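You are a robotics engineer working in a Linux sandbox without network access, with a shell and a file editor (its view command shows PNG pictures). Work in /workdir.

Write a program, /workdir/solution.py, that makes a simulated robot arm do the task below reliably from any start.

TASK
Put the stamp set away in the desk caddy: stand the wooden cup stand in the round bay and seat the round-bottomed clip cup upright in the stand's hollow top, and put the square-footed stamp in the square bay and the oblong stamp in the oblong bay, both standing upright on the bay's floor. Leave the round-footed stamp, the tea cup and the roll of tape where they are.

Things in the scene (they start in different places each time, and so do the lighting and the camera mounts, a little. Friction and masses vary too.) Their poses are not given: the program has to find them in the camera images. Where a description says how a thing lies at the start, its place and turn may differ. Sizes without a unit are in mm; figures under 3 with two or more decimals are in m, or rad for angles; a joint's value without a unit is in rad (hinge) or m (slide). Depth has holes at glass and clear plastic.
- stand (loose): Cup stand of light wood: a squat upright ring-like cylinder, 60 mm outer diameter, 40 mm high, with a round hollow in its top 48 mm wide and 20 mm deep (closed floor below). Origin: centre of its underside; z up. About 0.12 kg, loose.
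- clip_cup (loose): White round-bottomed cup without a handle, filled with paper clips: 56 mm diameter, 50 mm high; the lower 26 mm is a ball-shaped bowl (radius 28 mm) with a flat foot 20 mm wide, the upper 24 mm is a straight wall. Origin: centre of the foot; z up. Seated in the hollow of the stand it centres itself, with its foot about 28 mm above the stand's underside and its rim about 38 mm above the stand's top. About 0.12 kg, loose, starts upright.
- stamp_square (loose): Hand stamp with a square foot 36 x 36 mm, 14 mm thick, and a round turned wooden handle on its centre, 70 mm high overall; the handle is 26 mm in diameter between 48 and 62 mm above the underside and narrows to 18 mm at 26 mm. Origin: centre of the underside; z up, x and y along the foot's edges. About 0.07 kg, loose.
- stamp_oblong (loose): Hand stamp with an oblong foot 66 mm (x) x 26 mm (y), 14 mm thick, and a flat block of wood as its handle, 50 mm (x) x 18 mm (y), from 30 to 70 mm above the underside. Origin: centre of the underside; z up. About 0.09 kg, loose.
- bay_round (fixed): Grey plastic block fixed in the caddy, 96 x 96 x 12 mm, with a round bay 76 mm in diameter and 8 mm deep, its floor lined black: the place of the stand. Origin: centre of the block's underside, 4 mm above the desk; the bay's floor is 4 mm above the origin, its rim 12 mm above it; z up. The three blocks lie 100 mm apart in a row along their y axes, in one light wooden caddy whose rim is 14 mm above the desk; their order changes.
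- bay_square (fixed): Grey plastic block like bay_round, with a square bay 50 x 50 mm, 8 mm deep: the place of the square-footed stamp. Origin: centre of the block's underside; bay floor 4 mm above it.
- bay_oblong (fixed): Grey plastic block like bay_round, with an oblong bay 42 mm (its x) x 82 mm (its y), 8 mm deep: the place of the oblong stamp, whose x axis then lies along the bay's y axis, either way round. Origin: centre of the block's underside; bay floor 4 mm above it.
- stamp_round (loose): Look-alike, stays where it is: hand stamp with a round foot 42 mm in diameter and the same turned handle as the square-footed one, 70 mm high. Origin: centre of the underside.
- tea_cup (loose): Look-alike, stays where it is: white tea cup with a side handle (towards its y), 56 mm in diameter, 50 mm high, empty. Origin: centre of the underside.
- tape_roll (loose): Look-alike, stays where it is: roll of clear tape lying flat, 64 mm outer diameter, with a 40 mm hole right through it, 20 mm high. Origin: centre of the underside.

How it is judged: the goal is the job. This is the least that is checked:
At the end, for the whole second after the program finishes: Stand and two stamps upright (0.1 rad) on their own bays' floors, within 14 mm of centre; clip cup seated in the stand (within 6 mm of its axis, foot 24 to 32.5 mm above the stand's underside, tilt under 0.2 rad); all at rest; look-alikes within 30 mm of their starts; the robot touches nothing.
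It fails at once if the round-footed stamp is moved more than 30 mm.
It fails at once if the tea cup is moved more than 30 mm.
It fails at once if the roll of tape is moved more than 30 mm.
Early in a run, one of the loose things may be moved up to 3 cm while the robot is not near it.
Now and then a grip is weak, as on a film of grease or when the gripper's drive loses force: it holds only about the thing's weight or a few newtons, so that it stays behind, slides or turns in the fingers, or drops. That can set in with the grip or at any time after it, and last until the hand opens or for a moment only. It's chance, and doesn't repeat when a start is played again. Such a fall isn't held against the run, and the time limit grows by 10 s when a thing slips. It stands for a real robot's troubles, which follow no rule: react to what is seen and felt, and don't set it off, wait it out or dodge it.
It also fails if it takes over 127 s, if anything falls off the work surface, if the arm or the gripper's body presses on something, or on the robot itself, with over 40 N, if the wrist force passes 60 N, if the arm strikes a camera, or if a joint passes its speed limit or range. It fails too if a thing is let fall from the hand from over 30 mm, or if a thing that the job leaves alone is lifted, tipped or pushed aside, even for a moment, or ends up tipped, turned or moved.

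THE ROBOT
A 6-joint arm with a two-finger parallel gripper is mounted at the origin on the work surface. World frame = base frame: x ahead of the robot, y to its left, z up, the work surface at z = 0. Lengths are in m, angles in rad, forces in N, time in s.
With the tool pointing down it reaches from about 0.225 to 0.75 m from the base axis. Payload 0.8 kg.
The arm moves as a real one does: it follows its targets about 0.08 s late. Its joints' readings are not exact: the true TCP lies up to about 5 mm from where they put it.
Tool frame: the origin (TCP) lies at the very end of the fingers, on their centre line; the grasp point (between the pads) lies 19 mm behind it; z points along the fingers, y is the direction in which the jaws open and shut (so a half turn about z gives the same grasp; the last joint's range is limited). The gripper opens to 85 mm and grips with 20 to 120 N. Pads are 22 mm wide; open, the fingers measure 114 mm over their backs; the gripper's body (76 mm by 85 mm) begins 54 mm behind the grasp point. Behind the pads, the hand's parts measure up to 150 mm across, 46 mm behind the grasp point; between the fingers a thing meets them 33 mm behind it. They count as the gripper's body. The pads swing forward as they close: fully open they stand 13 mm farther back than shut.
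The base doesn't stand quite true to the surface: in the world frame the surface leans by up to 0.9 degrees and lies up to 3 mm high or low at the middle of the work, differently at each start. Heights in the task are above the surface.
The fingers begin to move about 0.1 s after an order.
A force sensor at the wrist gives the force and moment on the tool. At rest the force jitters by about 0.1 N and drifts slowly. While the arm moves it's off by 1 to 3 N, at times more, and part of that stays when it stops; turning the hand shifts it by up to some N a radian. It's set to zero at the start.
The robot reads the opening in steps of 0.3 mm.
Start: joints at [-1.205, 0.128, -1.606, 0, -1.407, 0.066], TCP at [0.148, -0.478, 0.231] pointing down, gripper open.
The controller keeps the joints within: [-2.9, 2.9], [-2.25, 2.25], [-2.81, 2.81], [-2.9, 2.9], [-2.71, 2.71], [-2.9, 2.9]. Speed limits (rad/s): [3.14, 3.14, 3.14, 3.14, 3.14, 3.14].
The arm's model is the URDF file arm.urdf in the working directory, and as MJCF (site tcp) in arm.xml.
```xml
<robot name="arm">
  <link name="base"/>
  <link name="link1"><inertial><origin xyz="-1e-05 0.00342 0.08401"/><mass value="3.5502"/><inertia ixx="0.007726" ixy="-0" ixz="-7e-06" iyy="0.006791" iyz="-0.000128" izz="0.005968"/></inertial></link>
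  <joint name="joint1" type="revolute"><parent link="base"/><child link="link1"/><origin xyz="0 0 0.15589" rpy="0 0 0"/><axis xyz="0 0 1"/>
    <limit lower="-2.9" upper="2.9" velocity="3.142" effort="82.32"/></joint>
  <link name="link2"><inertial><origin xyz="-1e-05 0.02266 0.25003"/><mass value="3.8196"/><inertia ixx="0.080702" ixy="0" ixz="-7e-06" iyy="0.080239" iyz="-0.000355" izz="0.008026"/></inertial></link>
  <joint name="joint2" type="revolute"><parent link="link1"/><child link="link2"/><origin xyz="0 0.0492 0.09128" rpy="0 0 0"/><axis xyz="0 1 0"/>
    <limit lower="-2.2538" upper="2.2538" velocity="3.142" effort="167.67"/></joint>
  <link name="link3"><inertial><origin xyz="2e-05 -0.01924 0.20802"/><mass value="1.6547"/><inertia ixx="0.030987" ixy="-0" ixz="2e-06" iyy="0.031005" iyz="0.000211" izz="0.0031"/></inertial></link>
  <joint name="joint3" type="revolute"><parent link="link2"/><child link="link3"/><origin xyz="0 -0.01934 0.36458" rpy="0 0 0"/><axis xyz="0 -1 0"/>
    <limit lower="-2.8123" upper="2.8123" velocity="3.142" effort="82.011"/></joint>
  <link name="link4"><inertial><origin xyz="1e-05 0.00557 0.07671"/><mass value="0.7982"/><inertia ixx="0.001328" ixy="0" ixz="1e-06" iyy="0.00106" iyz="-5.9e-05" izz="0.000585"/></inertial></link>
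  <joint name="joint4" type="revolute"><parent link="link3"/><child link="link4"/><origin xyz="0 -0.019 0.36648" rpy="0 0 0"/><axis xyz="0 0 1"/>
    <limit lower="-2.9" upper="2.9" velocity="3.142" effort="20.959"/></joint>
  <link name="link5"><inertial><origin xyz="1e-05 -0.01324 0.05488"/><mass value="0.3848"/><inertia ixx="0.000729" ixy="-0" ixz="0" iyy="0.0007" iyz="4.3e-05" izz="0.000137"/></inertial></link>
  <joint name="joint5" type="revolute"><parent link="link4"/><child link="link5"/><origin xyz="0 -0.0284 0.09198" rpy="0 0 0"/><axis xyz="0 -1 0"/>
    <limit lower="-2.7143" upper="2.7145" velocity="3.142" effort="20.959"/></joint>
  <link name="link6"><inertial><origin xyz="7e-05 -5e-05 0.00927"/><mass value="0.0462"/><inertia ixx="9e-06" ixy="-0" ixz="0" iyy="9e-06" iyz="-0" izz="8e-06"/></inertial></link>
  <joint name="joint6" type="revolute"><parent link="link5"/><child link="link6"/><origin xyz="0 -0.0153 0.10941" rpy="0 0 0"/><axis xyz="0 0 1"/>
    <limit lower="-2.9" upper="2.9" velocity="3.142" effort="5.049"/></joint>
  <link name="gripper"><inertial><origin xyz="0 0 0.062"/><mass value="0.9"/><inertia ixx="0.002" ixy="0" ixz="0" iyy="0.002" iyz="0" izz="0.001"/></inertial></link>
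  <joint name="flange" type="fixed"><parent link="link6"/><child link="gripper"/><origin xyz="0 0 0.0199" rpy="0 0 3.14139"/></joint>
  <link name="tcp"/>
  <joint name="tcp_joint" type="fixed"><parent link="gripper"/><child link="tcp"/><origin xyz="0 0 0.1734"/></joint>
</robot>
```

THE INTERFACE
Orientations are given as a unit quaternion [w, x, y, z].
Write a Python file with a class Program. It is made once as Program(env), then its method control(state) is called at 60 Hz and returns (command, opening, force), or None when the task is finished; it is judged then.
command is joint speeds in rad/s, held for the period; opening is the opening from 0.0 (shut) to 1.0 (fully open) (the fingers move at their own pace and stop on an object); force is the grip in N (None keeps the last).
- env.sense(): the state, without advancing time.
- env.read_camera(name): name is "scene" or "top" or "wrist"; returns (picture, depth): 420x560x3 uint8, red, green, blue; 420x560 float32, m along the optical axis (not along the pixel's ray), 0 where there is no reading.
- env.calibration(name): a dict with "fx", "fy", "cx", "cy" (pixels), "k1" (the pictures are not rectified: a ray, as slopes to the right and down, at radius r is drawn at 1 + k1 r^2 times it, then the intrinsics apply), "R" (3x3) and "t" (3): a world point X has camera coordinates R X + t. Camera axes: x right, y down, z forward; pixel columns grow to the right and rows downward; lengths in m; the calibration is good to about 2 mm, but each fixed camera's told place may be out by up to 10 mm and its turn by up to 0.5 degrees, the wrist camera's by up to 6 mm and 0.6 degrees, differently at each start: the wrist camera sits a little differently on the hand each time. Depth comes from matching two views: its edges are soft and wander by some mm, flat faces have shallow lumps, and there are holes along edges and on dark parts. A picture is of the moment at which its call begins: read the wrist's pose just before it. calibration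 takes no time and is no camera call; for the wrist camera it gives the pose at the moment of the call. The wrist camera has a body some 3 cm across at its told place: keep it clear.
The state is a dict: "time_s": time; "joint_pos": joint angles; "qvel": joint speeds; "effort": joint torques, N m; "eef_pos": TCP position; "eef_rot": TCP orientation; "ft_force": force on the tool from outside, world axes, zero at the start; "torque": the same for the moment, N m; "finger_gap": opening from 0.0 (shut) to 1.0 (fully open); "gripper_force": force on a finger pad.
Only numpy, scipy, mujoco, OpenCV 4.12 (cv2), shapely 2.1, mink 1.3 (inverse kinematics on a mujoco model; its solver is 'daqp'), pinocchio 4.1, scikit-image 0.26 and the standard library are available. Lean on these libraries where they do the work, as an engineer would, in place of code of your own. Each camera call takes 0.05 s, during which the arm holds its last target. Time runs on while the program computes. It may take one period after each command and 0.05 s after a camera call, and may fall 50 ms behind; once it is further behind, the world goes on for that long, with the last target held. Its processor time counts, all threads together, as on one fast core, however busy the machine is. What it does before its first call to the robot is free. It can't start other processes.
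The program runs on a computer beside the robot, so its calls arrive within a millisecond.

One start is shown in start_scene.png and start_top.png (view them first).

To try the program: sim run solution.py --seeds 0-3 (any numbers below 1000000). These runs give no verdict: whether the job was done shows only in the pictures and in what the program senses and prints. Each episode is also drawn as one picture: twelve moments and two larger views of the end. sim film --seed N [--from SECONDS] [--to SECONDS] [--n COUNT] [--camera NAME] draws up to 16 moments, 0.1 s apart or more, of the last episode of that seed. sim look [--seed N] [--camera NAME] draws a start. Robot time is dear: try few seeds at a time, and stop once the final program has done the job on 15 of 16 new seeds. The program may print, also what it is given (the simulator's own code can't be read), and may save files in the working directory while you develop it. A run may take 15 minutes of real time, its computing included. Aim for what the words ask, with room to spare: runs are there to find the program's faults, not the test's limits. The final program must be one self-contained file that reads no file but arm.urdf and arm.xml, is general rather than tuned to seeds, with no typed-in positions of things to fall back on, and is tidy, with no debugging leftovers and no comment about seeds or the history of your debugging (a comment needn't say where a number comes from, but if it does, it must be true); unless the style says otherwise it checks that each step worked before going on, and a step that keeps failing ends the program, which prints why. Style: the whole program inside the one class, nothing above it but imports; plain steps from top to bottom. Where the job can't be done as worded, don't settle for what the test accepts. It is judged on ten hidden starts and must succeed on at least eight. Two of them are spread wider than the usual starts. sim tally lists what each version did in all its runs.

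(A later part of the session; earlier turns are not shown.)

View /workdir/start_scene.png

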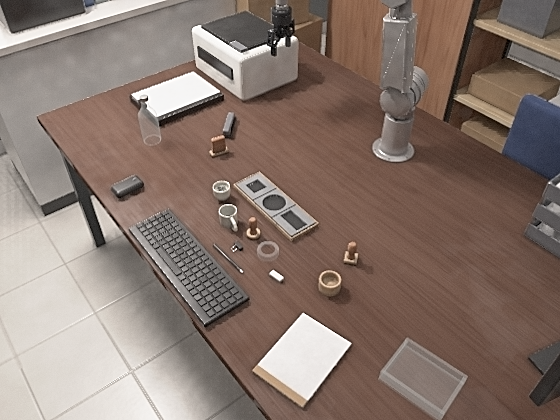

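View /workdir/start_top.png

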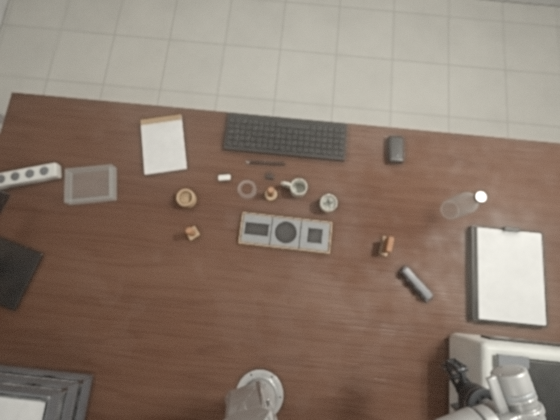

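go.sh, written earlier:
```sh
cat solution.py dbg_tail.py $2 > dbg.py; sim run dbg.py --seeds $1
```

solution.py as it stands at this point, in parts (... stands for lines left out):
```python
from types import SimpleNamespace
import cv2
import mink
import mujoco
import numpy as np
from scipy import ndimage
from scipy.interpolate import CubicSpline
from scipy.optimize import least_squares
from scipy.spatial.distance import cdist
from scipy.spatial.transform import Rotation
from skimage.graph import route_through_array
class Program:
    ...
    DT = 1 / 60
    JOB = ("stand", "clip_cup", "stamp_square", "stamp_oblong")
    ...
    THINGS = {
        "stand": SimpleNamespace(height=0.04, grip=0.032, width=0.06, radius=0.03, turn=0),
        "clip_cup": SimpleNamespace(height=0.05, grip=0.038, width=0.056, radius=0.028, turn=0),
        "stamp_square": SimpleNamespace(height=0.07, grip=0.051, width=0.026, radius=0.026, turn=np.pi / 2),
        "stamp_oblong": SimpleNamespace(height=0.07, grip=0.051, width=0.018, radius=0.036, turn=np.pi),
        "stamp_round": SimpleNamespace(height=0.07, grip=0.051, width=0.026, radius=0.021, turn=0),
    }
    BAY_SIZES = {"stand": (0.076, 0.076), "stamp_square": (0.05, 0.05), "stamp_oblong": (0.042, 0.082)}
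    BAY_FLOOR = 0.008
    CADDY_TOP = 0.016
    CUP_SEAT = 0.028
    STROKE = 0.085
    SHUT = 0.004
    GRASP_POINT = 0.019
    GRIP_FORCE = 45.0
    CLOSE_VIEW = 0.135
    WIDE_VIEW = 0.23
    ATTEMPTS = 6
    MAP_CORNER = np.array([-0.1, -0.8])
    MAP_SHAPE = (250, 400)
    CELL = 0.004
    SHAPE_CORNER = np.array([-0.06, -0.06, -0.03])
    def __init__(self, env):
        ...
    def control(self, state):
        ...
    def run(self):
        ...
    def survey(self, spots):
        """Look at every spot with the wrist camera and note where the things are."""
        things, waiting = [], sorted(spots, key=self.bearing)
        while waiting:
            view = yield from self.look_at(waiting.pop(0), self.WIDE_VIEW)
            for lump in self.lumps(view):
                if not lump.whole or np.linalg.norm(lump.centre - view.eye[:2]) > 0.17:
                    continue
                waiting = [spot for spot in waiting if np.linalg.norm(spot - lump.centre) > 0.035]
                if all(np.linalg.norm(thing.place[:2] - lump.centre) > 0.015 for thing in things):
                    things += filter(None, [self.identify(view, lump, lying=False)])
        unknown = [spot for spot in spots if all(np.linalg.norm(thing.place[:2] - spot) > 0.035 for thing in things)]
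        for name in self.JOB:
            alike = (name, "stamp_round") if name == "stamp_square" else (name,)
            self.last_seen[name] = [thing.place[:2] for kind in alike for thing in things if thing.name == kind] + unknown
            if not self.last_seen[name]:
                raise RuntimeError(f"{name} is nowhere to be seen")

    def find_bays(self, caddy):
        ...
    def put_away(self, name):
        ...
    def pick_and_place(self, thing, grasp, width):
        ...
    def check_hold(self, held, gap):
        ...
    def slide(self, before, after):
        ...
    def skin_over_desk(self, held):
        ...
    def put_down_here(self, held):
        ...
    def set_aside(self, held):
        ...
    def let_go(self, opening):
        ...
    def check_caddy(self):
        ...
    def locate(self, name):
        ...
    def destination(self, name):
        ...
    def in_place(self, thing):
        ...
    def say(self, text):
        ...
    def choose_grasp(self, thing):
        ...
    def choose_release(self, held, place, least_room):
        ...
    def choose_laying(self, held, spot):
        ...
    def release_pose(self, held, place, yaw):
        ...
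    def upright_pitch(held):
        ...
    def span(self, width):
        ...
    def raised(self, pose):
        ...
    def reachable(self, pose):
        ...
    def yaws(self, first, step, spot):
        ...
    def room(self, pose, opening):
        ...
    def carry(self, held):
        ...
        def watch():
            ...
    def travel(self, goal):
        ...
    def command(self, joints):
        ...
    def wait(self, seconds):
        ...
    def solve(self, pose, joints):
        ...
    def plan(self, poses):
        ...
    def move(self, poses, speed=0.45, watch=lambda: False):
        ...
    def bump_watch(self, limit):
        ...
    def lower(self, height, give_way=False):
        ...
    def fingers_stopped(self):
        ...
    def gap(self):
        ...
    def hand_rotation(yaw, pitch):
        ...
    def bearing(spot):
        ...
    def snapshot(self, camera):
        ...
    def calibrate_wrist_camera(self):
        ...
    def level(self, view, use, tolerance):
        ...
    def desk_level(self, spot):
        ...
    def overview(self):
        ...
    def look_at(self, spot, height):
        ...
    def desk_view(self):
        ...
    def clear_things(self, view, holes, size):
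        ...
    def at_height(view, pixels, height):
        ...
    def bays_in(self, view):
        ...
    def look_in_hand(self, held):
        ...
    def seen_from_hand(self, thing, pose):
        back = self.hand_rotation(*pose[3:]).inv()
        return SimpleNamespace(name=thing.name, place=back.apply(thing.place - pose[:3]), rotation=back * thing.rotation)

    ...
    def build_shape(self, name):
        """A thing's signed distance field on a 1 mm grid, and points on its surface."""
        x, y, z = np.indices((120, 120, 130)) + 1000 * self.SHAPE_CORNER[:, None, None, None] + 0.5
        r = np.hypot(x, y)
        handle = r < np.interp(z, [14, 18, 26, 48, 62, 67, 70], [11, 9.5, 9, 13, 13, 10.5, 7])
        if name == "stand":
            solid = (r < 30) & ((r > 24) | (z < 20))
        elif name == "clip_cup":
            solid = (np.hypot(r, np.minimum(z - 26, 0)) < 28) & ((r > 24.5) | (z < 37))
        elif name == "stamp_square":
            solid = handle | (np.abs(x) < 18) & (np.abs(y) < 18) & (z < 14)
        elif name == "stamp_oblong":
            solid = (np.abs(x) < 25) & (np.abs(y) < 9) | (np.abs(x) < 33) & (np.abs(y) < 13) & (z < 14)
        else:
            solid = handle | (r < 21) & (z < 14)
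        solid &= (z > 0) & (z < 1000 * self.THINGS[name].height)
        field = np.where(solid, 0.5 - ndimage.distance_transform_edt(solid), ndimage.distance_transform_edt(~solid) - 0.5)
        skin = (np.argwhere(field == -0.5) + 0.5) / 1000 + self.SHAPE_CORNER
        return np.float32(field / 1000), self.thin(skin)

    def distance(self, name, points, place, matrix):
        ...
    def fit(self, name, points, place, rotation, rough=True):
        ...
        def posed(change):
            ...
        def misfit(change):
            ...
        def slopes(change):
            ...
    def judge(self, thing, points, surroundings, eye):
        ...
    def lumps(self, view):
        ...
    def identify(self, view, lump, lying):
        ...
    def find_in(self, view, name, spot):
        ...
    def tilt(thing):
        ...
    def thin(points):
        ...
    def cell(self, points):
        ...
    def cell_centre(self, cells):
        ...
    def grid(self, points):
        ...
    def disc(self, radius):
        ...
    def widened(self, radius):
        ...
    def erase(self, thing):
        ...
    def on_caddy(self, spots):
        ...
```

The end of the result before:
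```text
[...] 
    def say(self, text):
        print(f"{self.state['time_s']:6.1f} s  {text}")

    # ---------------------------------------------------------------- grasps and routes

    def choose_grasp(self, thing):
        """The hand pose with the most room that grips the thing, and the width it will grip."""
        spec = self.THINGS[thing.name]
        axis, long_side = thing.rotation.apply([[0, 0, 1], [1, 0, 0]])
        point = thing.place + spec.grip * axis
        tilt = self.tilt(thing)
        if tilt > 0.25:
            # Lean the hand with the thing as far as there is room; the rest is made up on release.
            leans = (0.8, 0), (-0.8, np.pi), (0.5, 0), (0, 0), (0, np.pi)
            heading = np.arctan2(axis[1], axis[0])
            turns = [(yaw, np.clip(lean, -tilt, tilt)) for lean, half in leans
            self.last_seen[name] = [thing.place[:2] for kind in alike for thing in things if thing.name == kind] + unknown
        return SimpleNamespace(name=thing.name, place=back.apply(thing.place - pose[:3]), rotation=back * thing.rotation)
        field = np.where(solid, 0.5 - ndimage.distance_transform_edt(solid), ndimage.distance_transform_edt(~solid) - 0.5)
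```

```bash
cd /workdir; python - <<'E'
exec(open('ed.py').read())
rep('''            self.last_seen[name] = [thing.place[:2] for kind in alike for thing in things if thing.name == kind] + unknown
''','''            found = [thing.place[:2] for kind in alike for thing in things if thing.name == kind]
            self.last_seen[name] = found + unknown
''')
rep('''        return SimpleNamespace(name=thing.name, place=back.apply(thing.place - pose[:3]), rotation=back * thing.rotation)
''','''        place = back.apply(thing.place - pose[:3])
        return SimpleNamespace(name=thing.name, place=place, rotation=back * thing.rotation)
''')
rep('''        field = np.where(solid, 0.5 - ndimage.distance_transform_edt(solid), ndimage.distance_transform_edt(~solid) - 0.5)
''','''        inside, outside = ndimage.distance_transform_edt(solid), ndimage.distance_transform_edt(~solid)
        field = np.where(solid, 0.5 - inside, outside - 0.5)
''')
save()
E
sim run solution.py --seeds 100-103; sim run solution.py --seeds 104-107
```

```text
seed 100: ran (63.55 s, 1.52 s of it while the program computed)
  peaks (forces smoothed over 0.04 s; joint_speed as a share of its limit): {'wrist_N': 10.24, 'joint_speed': 0.56}
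  printed:
      22.0 s  stand is in its place
      34.5 s  clip_cup is in its place
      48.5 s  stamp_square is in its place
      60.8 s  stamp_oblong is in its place
      61.9 s  everything is put away
seed 101: ran (74.2 s, 1.85 s of it while the program computed)
  peaks (forces smoothed over 0.04 s; joint_speed as a share of its limit): {'wrist_N': 13.26, 'joint_speed': 0.56}
  printed:
      15.9 s  stand: it dropped out of the hand
      30.1 s  stand is in its place
      41.0 s  clip_cup is in its place
      45.9 s  stamp_square: it slipped in the fingers
      57.3 s  stamp_square is in its place
      71.4 s  stamp_oblong is in its place
      72.7 s  everything is put away
seed 102: ran (61.45 s, 1.15 s of it while the program computed)
  peaks (forces smoothed over 0.04 s; joint_speed as a share of its limit): {'wrist_N': 9.56, 'joint_speed': 0.56}
  printed:
      21.0 s  stand is in its place
      32.8 s  clip_cup is in its place
      44.9 s  stamp_square is in its place
      58.7 s  stamp_oblong is in its place
      59.9 s  everything is put away
seed 103: ran (67.85 s, 1.37 s of it while the program computed)
  peaks (forces smoothed over 0.04 s; joint_speed as a share of its limit): {'wrist_N': 12.62, 'joint_speed': 0.55}
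  printed:
      25.0 s  stand is in its place
      36.0 s  clip_cup is in its place
      50.0 s  stamp_square is in its place
      65.1 s  stamp_oblong is in its place
      66.3 s  everything is put away
seed 100 drawn, picture: /workdir/pics/film_35_100.png
seed 101 drawn, picture: /workdir/pics/film_35_101.png
seed 102 drawn, picture: /workdir/pics/film_35_102.png
seed 103 drawn, picture: /workdir/pics/film_35_103.png
4 run
seed 104: ran (66.97 s, 1.5 s of it while the program computed)
  peaks (forces smoothed over 0.04 s; joint_speed as a share of its limit): {'wrist_N': 11.62, 'joint_speed': 0.56}
  printed:
      24.9 s  stand is in its place
      37.3 s  clip_cup is in its place
      48.6 s  stamp_square is in its place
      64.1 s  stamp_oblong is in its place
      65.3 s  everything is put away
seed 105: ran (71.63 s, 1.49 s of it while the program computed)
  peaks (forces smoothed over 0.04 s; joint_speed as a share of its limit): {'wrist_N': 7.4, 'joint_speed': 0.55}
  printed:
      24.8 s  stand is in its place
      41.8 s  clip_cup is in its place
      53.8 s  stamp_square is in its place
      68.8 s  stamp_oblong is in its place
      70.0 s  everything is put away
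seed 106: ran (61.93 s, 1.71 s of it while the program computed)
  peaks (forces smoothed over 0.04 s; joint_speed as a share of its limit): {'wrist_N': 11.66, 'joint_speed': 0.55}
  printed:
      22.6 s  stand is in its place
      35.3 s  clip_cup is in its place
      47.6 s  stamp_square is in its place
      59.0 s  stamp_oblong is in its place
      60.2 s  everything is put away
seed 107: ran (60.92 s, 1.42 s of it while the program computed)
  peaks (forces smoothed over 0.04 s; joint_speed as a share of its limit): {'wrist_N': 9.14, 'joint_speed': 0.55}
  printed:
      19.8 s  stand is in its place
      34.1 s  clip_cup is in its place
      46.2 s  stamp_square is in its place
      58.1 s  stamp_oblong is in its place
      59.3 s  everything is put away
seed 104 drawn, picture: /workdir/pics/film_39_104.png
seed 105 drawn, picture: /workdir/pics/film_39_105.png
seed 106 drawn, picture: /workdir/pics/film_39_106.png
seed 107 drawn, picture: /workdir/pics/film_39_107.png
4 run
```

```bash
cd /workdir; sim run solution.py --seeds 108-111 | grep -v "is in its place\|drawn"; sim run solution.py --seeds 112-115 | grep -v "is in its place\|drawn"
cat > mont.py <<'E'
import cv2,glob,numpy as np,subprocess,sys
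T=[]
for s in range(int(sys.argv[1]),int(sys.argv[2])+1):
    f=cv2.imread(sorted(glob.glob(f'pics/film_*_{s}.png'))[-1]);w=f[-450:,:600];e=cv2.resize(f[-450:,600:],(560,420))
    a=cv2.imread(subprocess.run(['sim','look','--seed',str(s),'--camera','top'],capture_output=True,text=True).stdout.split()[-1])
    c=lambda i:cv2.resize(i[140:300,100:470],(555,240),interpolation=cv2.INTER_CUBIC)
    r=np.hstack([c(a),c(e),c(np.clip(cv2.absdiff(a,e)*3.,0,255).astype('u1')),cv2.resize(w[:290,40:580],(447,240))]);cv2.putText(r,str(s),(5,20),0,.7,(0,255,255),2);T.append(r)
cv2.imwrite(sys.argv[3],np.vstack(T))
E
python mont.py 100 107 m.png; python mont.py 108 115 m1.png
```

View /workdir/m.png

View /workdir/m1.png

```text
seed 108: ran (59.68 s, 1.49 s of it while the program computed)
  peaks (forces smoothed over 0.04 s; joint_speed as a share of its limit): {'wrist_N': 9.63, 'joint_speed': 0.55}
  printed:
      58.1 s  everything is put away
seed 109: ran (60.9 s, 1.7 s of it while the program computed)
  peaks (forces smoothed over 0.04 s; joint_speed as a share of its limit): {'wrist_N': 8.92, 'joint_speed': 0.54}
  printed:
      59.3 s  everything is put away
seed 110: ran (65.14 s, 2.34 s of it while the program computed)
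  peaks (forces smoothed over 0.04 s; joint_speed as a share of its limit): {'wrist_N': 7.68, 'joint_speed': 0.55}
  printed:
      63.1 s  everything is put away
seed 111: ran (67.95 s, 1.68 s of it while the program computed)
  peaks (forces smoothed over 0.04 s; joint_speed as a share of its limit): {'wrist_N': 9.56, 'joint_speed': 0.54}
  printed:
      66.2 s  everything is put away
4 run
seed 112: ran (64.63 s, 1.57 s of it while the program computed)
  peaks (forces smoothed over 0.04 s; joint_speed as a share of its limit): {'wrist_N': 9.14, 'joint_speed': 0.55}
  printed:
      63.0 s  everything is put away
seed 113: ran (63.16 s, 1.57 s of it while the program computed)
  peaks (forces smoothed over 0.04 s; joint_speed as a share of its limit): {'wrist_N': 9.34, 'joint_speed': 0.56}
  printed:
      61.5 s  everything is put away
seed 114: ran (62.4 s, 1.3 s of it while the program computed)
  peaks (forces smoothed over 0.04 s; joint_speed as a share of its limit): {'wrist_N': 11.41, 'joint_speed': 0.55}
  printed:
      60.9 s  everything is put away
seed 115: ran (61.29 s, 1.64 s of it while the program computed)
  peaks (forces smoothed over 0.04 s; joint_speed as a share of its limit): {'wrist_N': 10.14, 'joint_speed': 0.55}
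  printed:
      59.6 s  everything is put away
4 run
```

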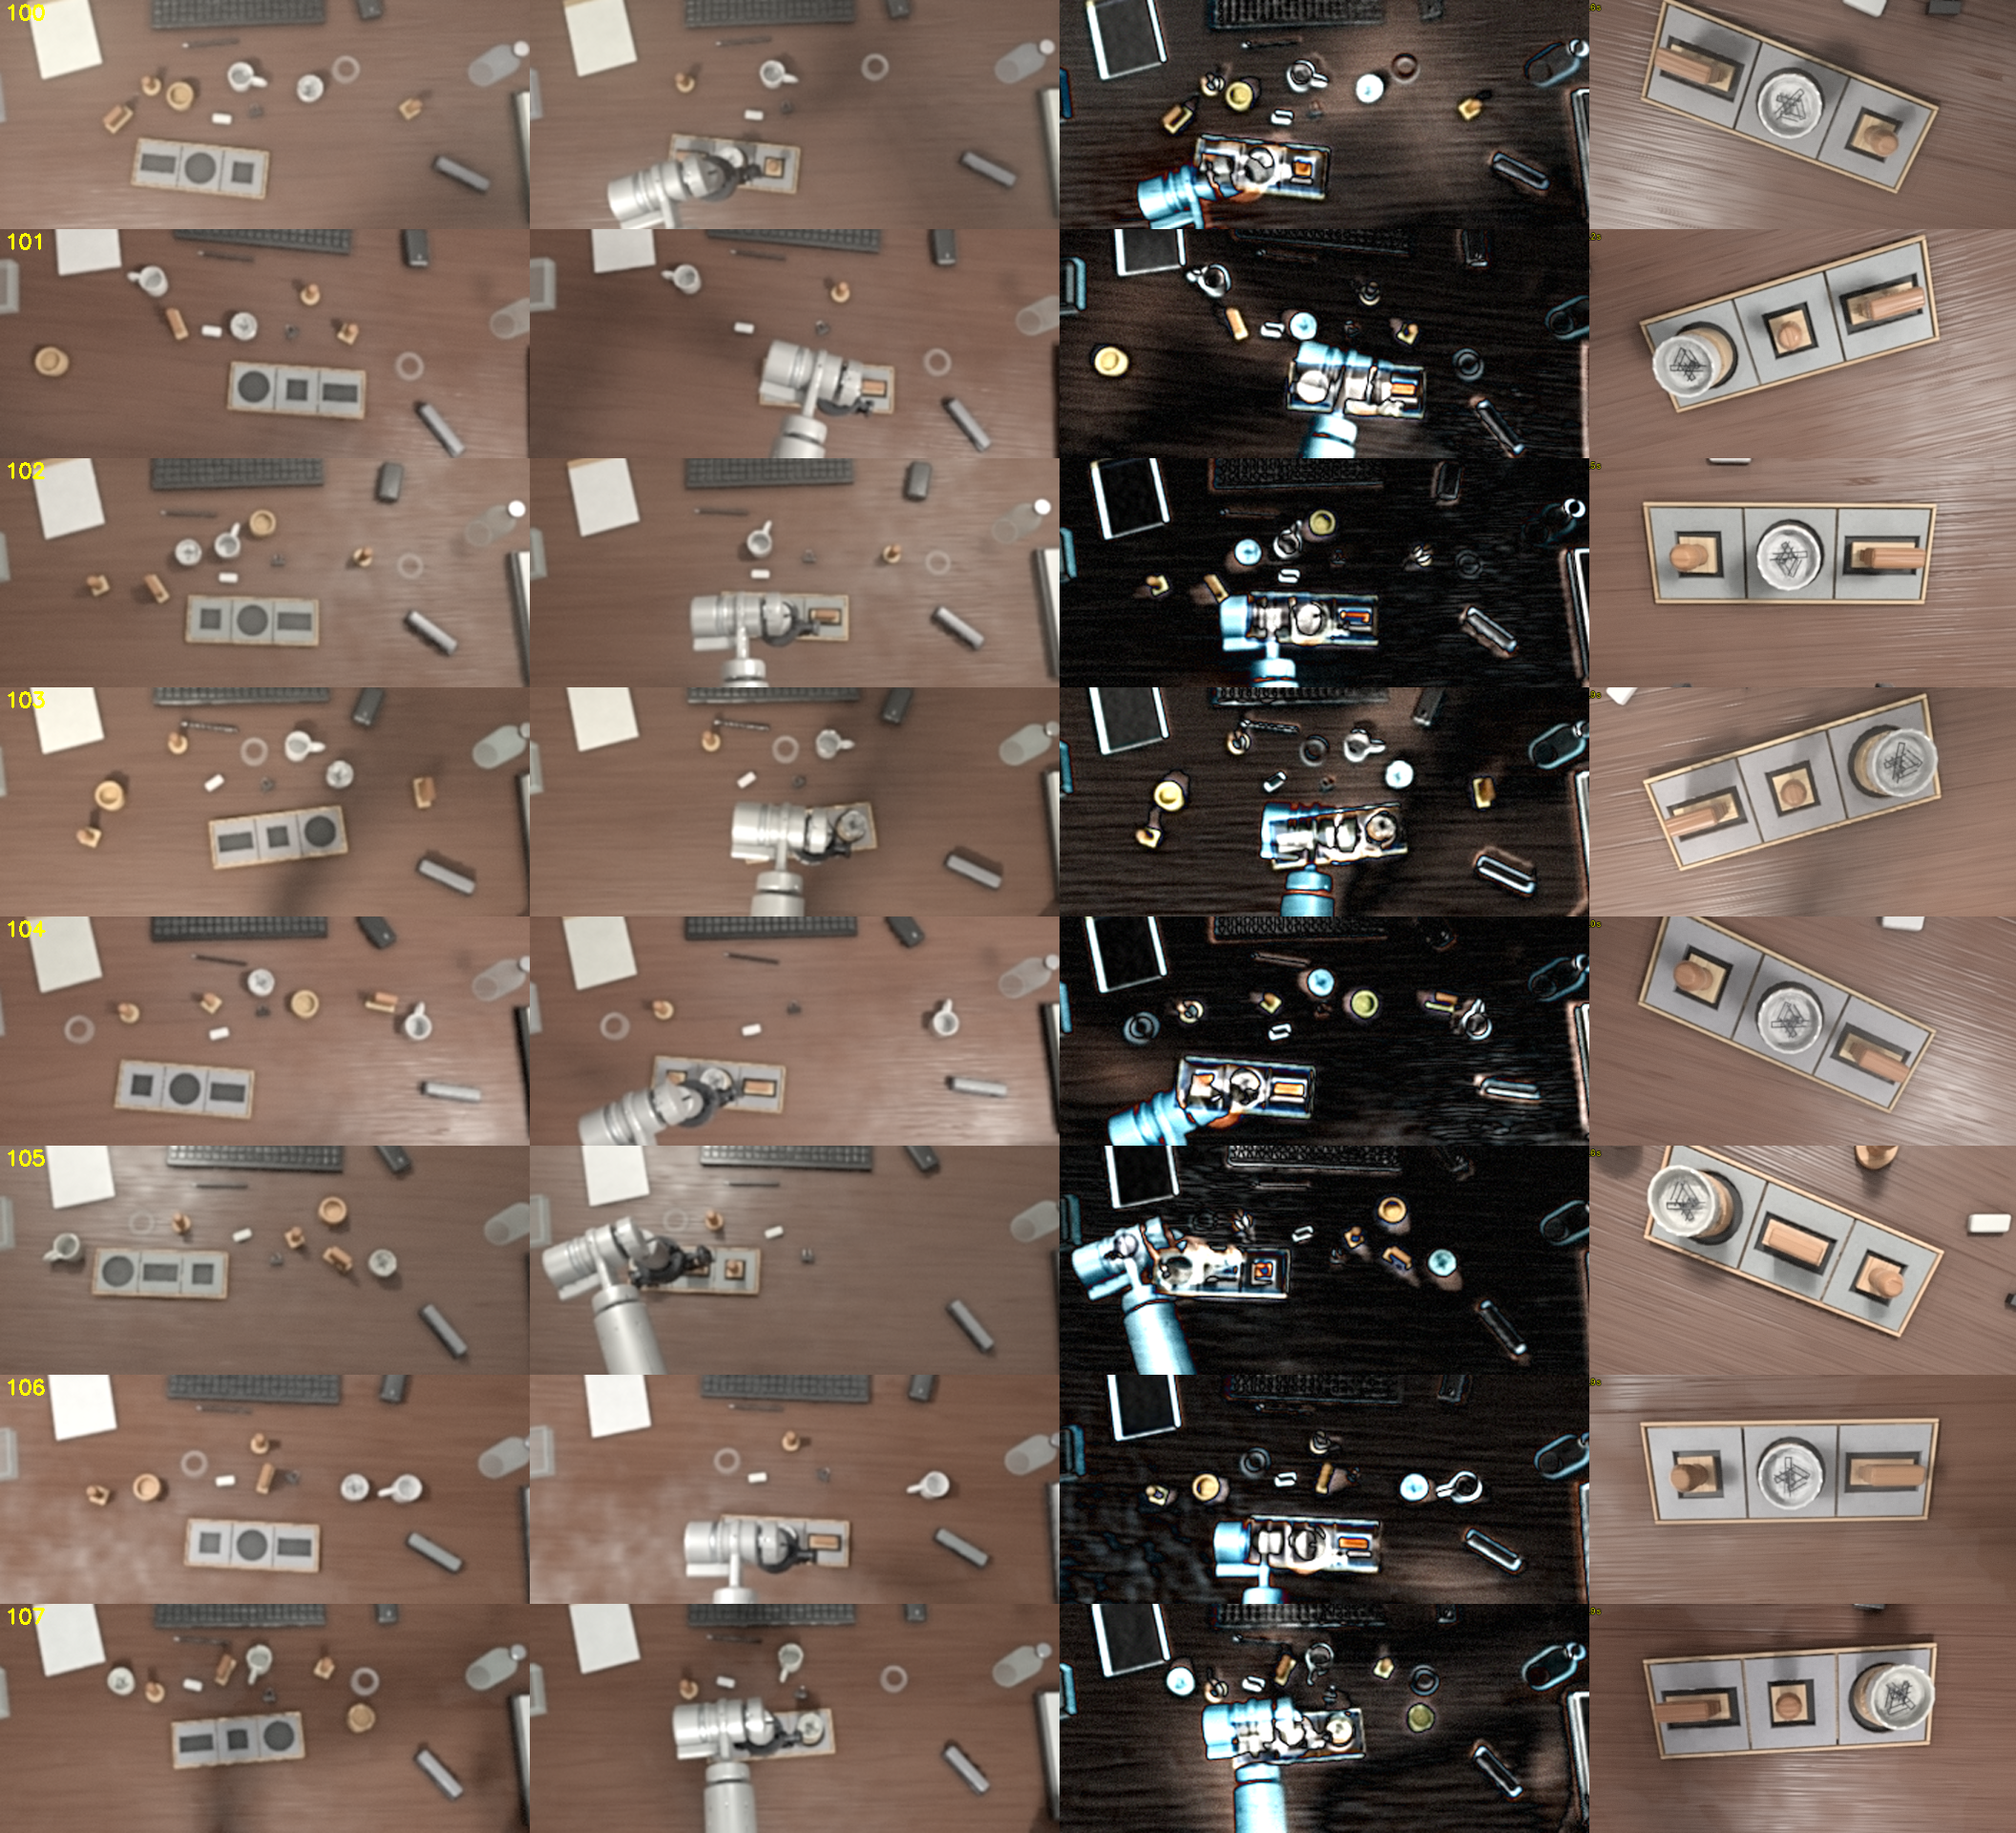

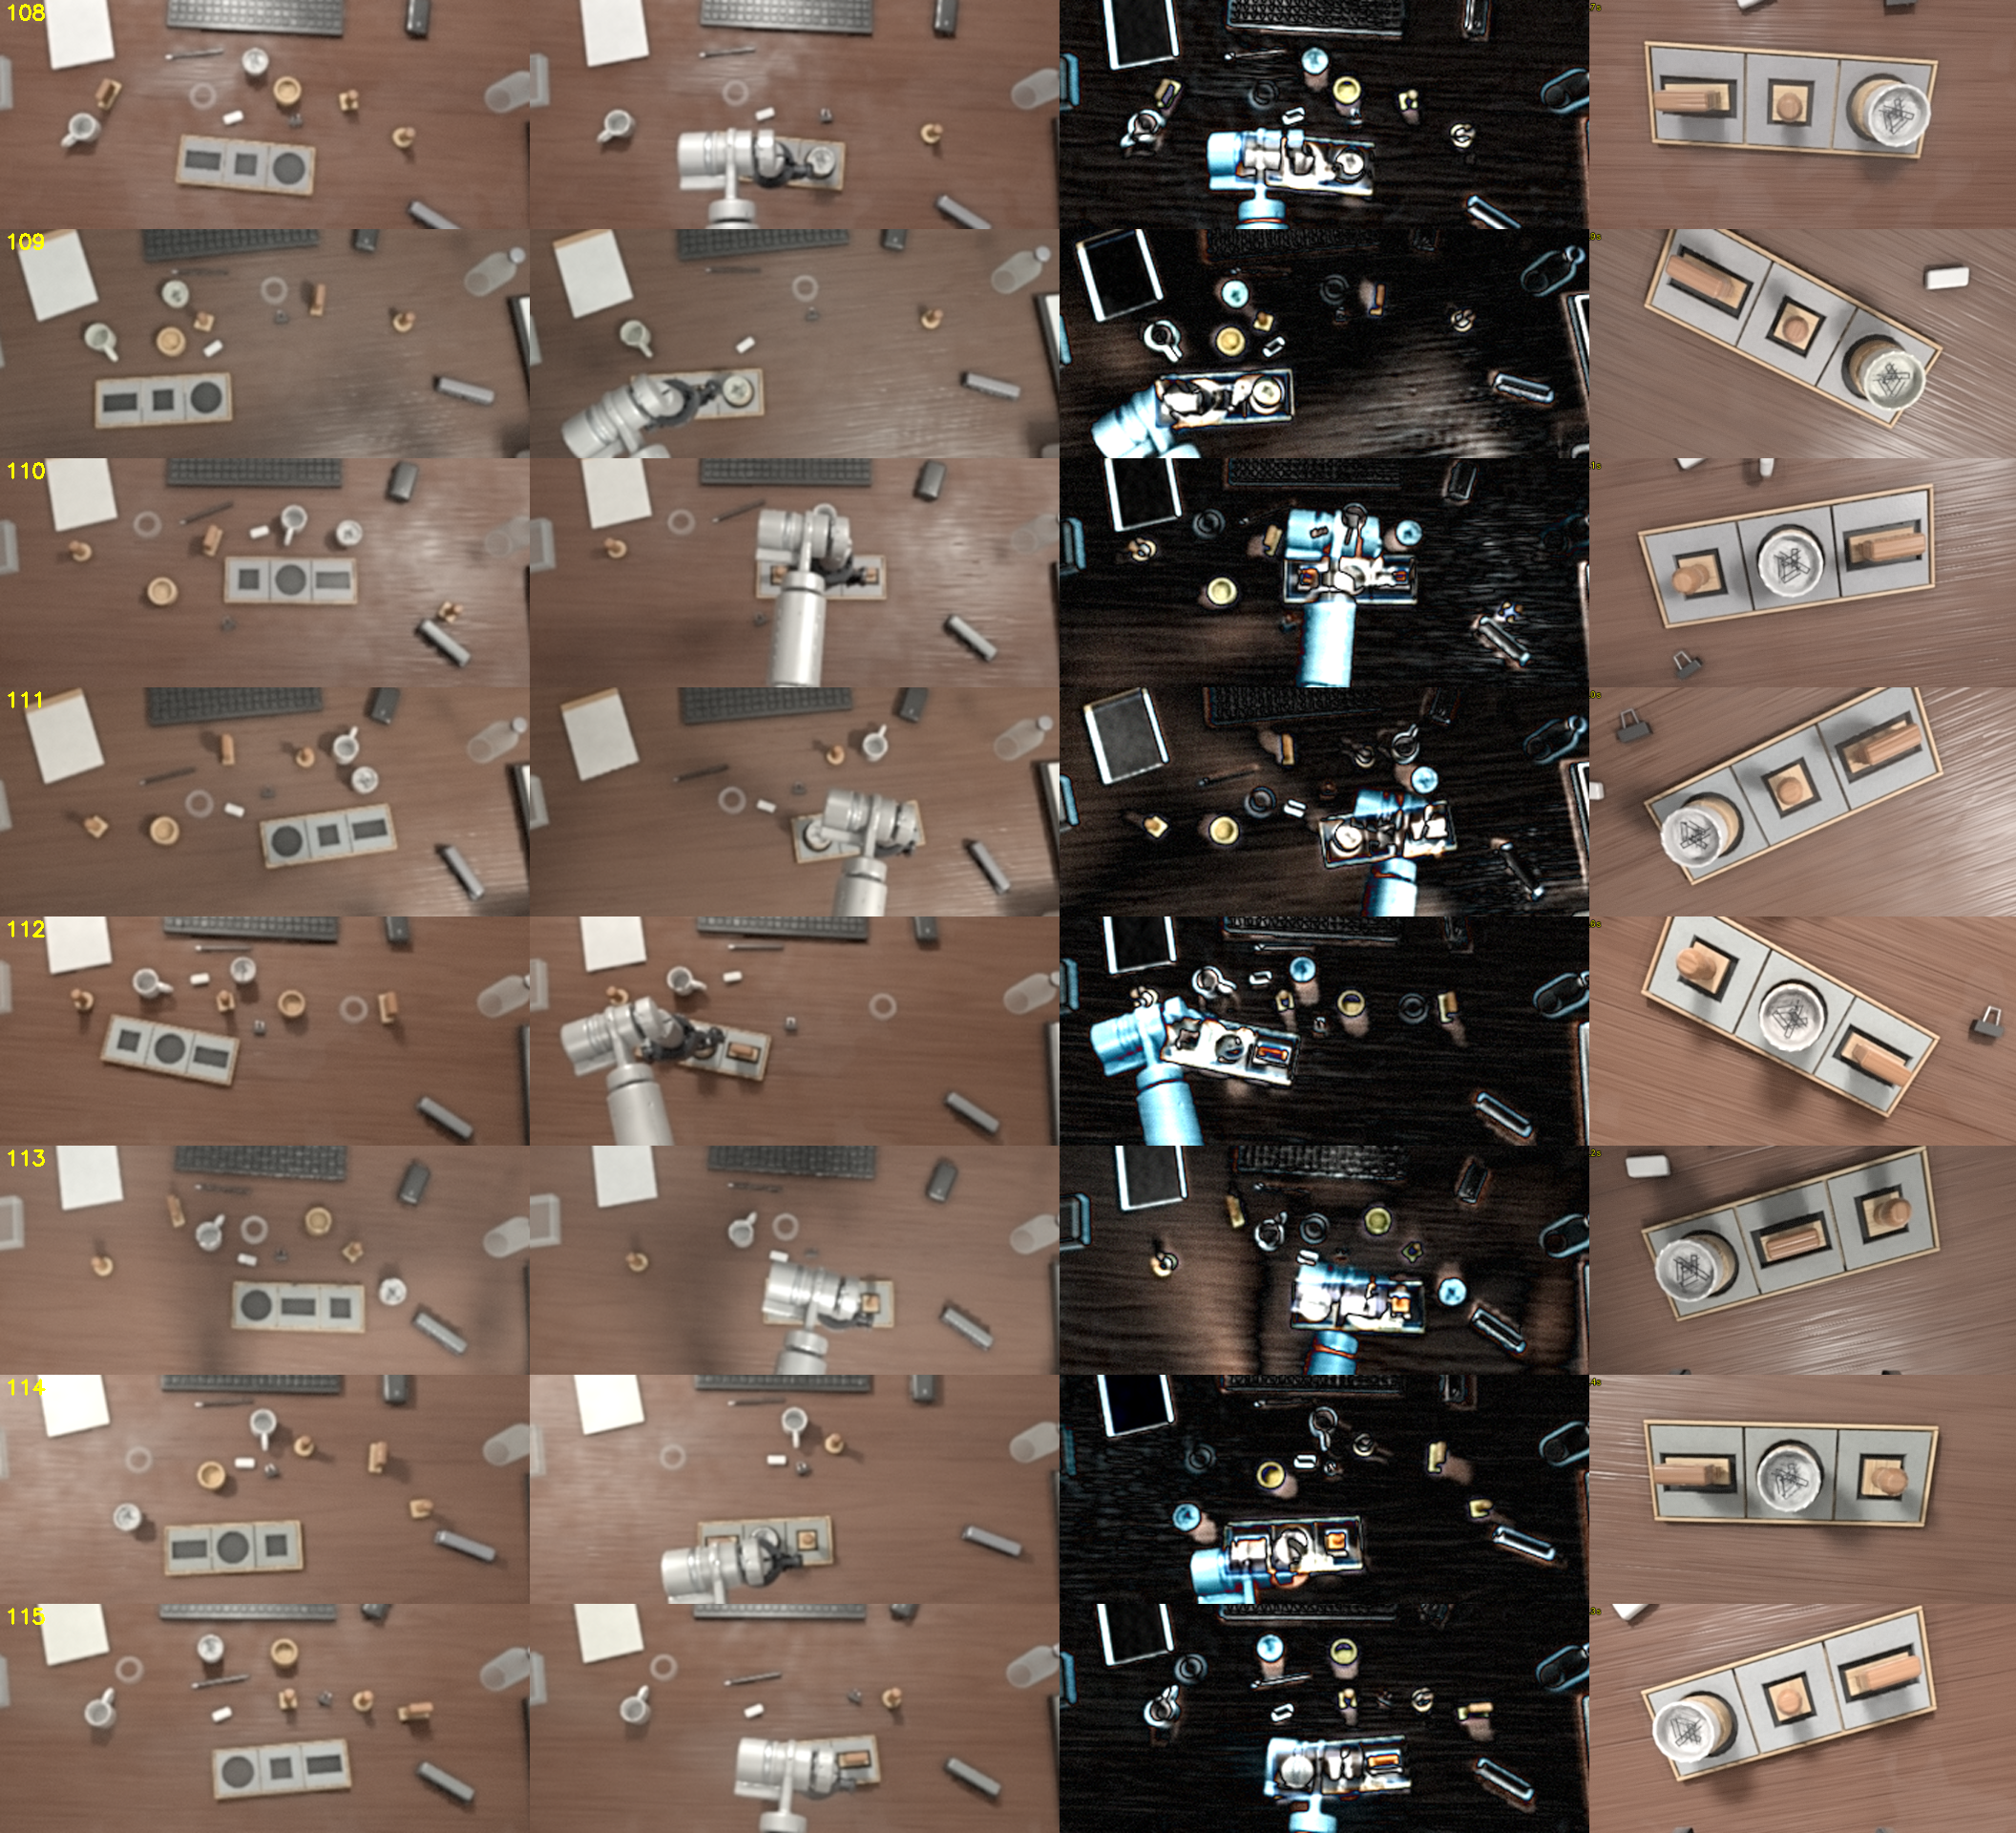

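```bash
cd /workdir; sim tally | tail -30; mkdir -p dev; mv an*.py dbg*.py drop.py ed.py go.sh lg.py mont.py off.py probe.py rp*.py topple*.py viz.py m.png m1.png data dev/; rm -rf __pycache__; grep -n -i "seed\|debug\|pickle\|open(" solution.py; ls
```

```text
versions 1-1: 1 runs
version 2, probe.py: 3 runs, on seeds 1-3; peak wrist force 2 N, highest fall 0 mm, largest shift of a thing to be left alone 0 mm
version 3, probe.py: 3 runs, on seeds 4-6; peak wrist force 2 N, highest fall 0 mm, largest shift of a thing to be left alone 0 mm
version 4, dbg.py: 2 runs, on seeds 1-2; peak wrist force 12 N, highest fall 0 mm, largest shift of a thing to be left alone 0 mm
version 5, dbg.py: 6 runs, on seeds 10-15; peak wrist force 13 N, highest fall 0 mm, largest shift of a thing to be left alone 0 mm
version 6, dbg.py: 3 runs, on seeds 20-22; peak wrist force 11 N, highest fall 2 mm, largest shift of a thing to be left alone 0 mm
version 7, dbg.py: 2 runs, on seeds 21-22; peak wrist force 11 N, highest fall 1 mm, largest shift of a thing to be left alone 0 mm
version 8, dbg.py: 2 runs, on seeds 23-24; peak wrist force 6 N, highest fall 12 mm, largest shift of a thing to be left alone 0 mm
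version 9, dbg.py: 3 runs, on seeds 30-32; peak wrist force 20 N, highest fall 10 mm, largest shift of a thing to be left alone 6 mm
version 10, dbg.py: 1 runs, on seeds 23; peak wrist force 10 N, highest fall 0 mm, largest shift of a thing to be left alone 0 mm
version 11, dbg.py: 4 runs, on seeds 30-33; peak wrist force 11 N, highest fall 22 mm, largest shift of a thing to be left alone 1 mm
version 12, dbg.py: 1 runs, on seeds 21; peak wrist force 8 N, highest fall 0 mm, largest shift of a thing to be left alone 0 mm
version 13, solution.py as it stands: 16 runs, on seeds 100-115; peak wrist force 13 N, highest fall 4 mm, largest shift of a thing to be left alone 0 mm
arm.urdf
arm.xml
dev
pics
solution.py
start_scene.png
start_top.png
```

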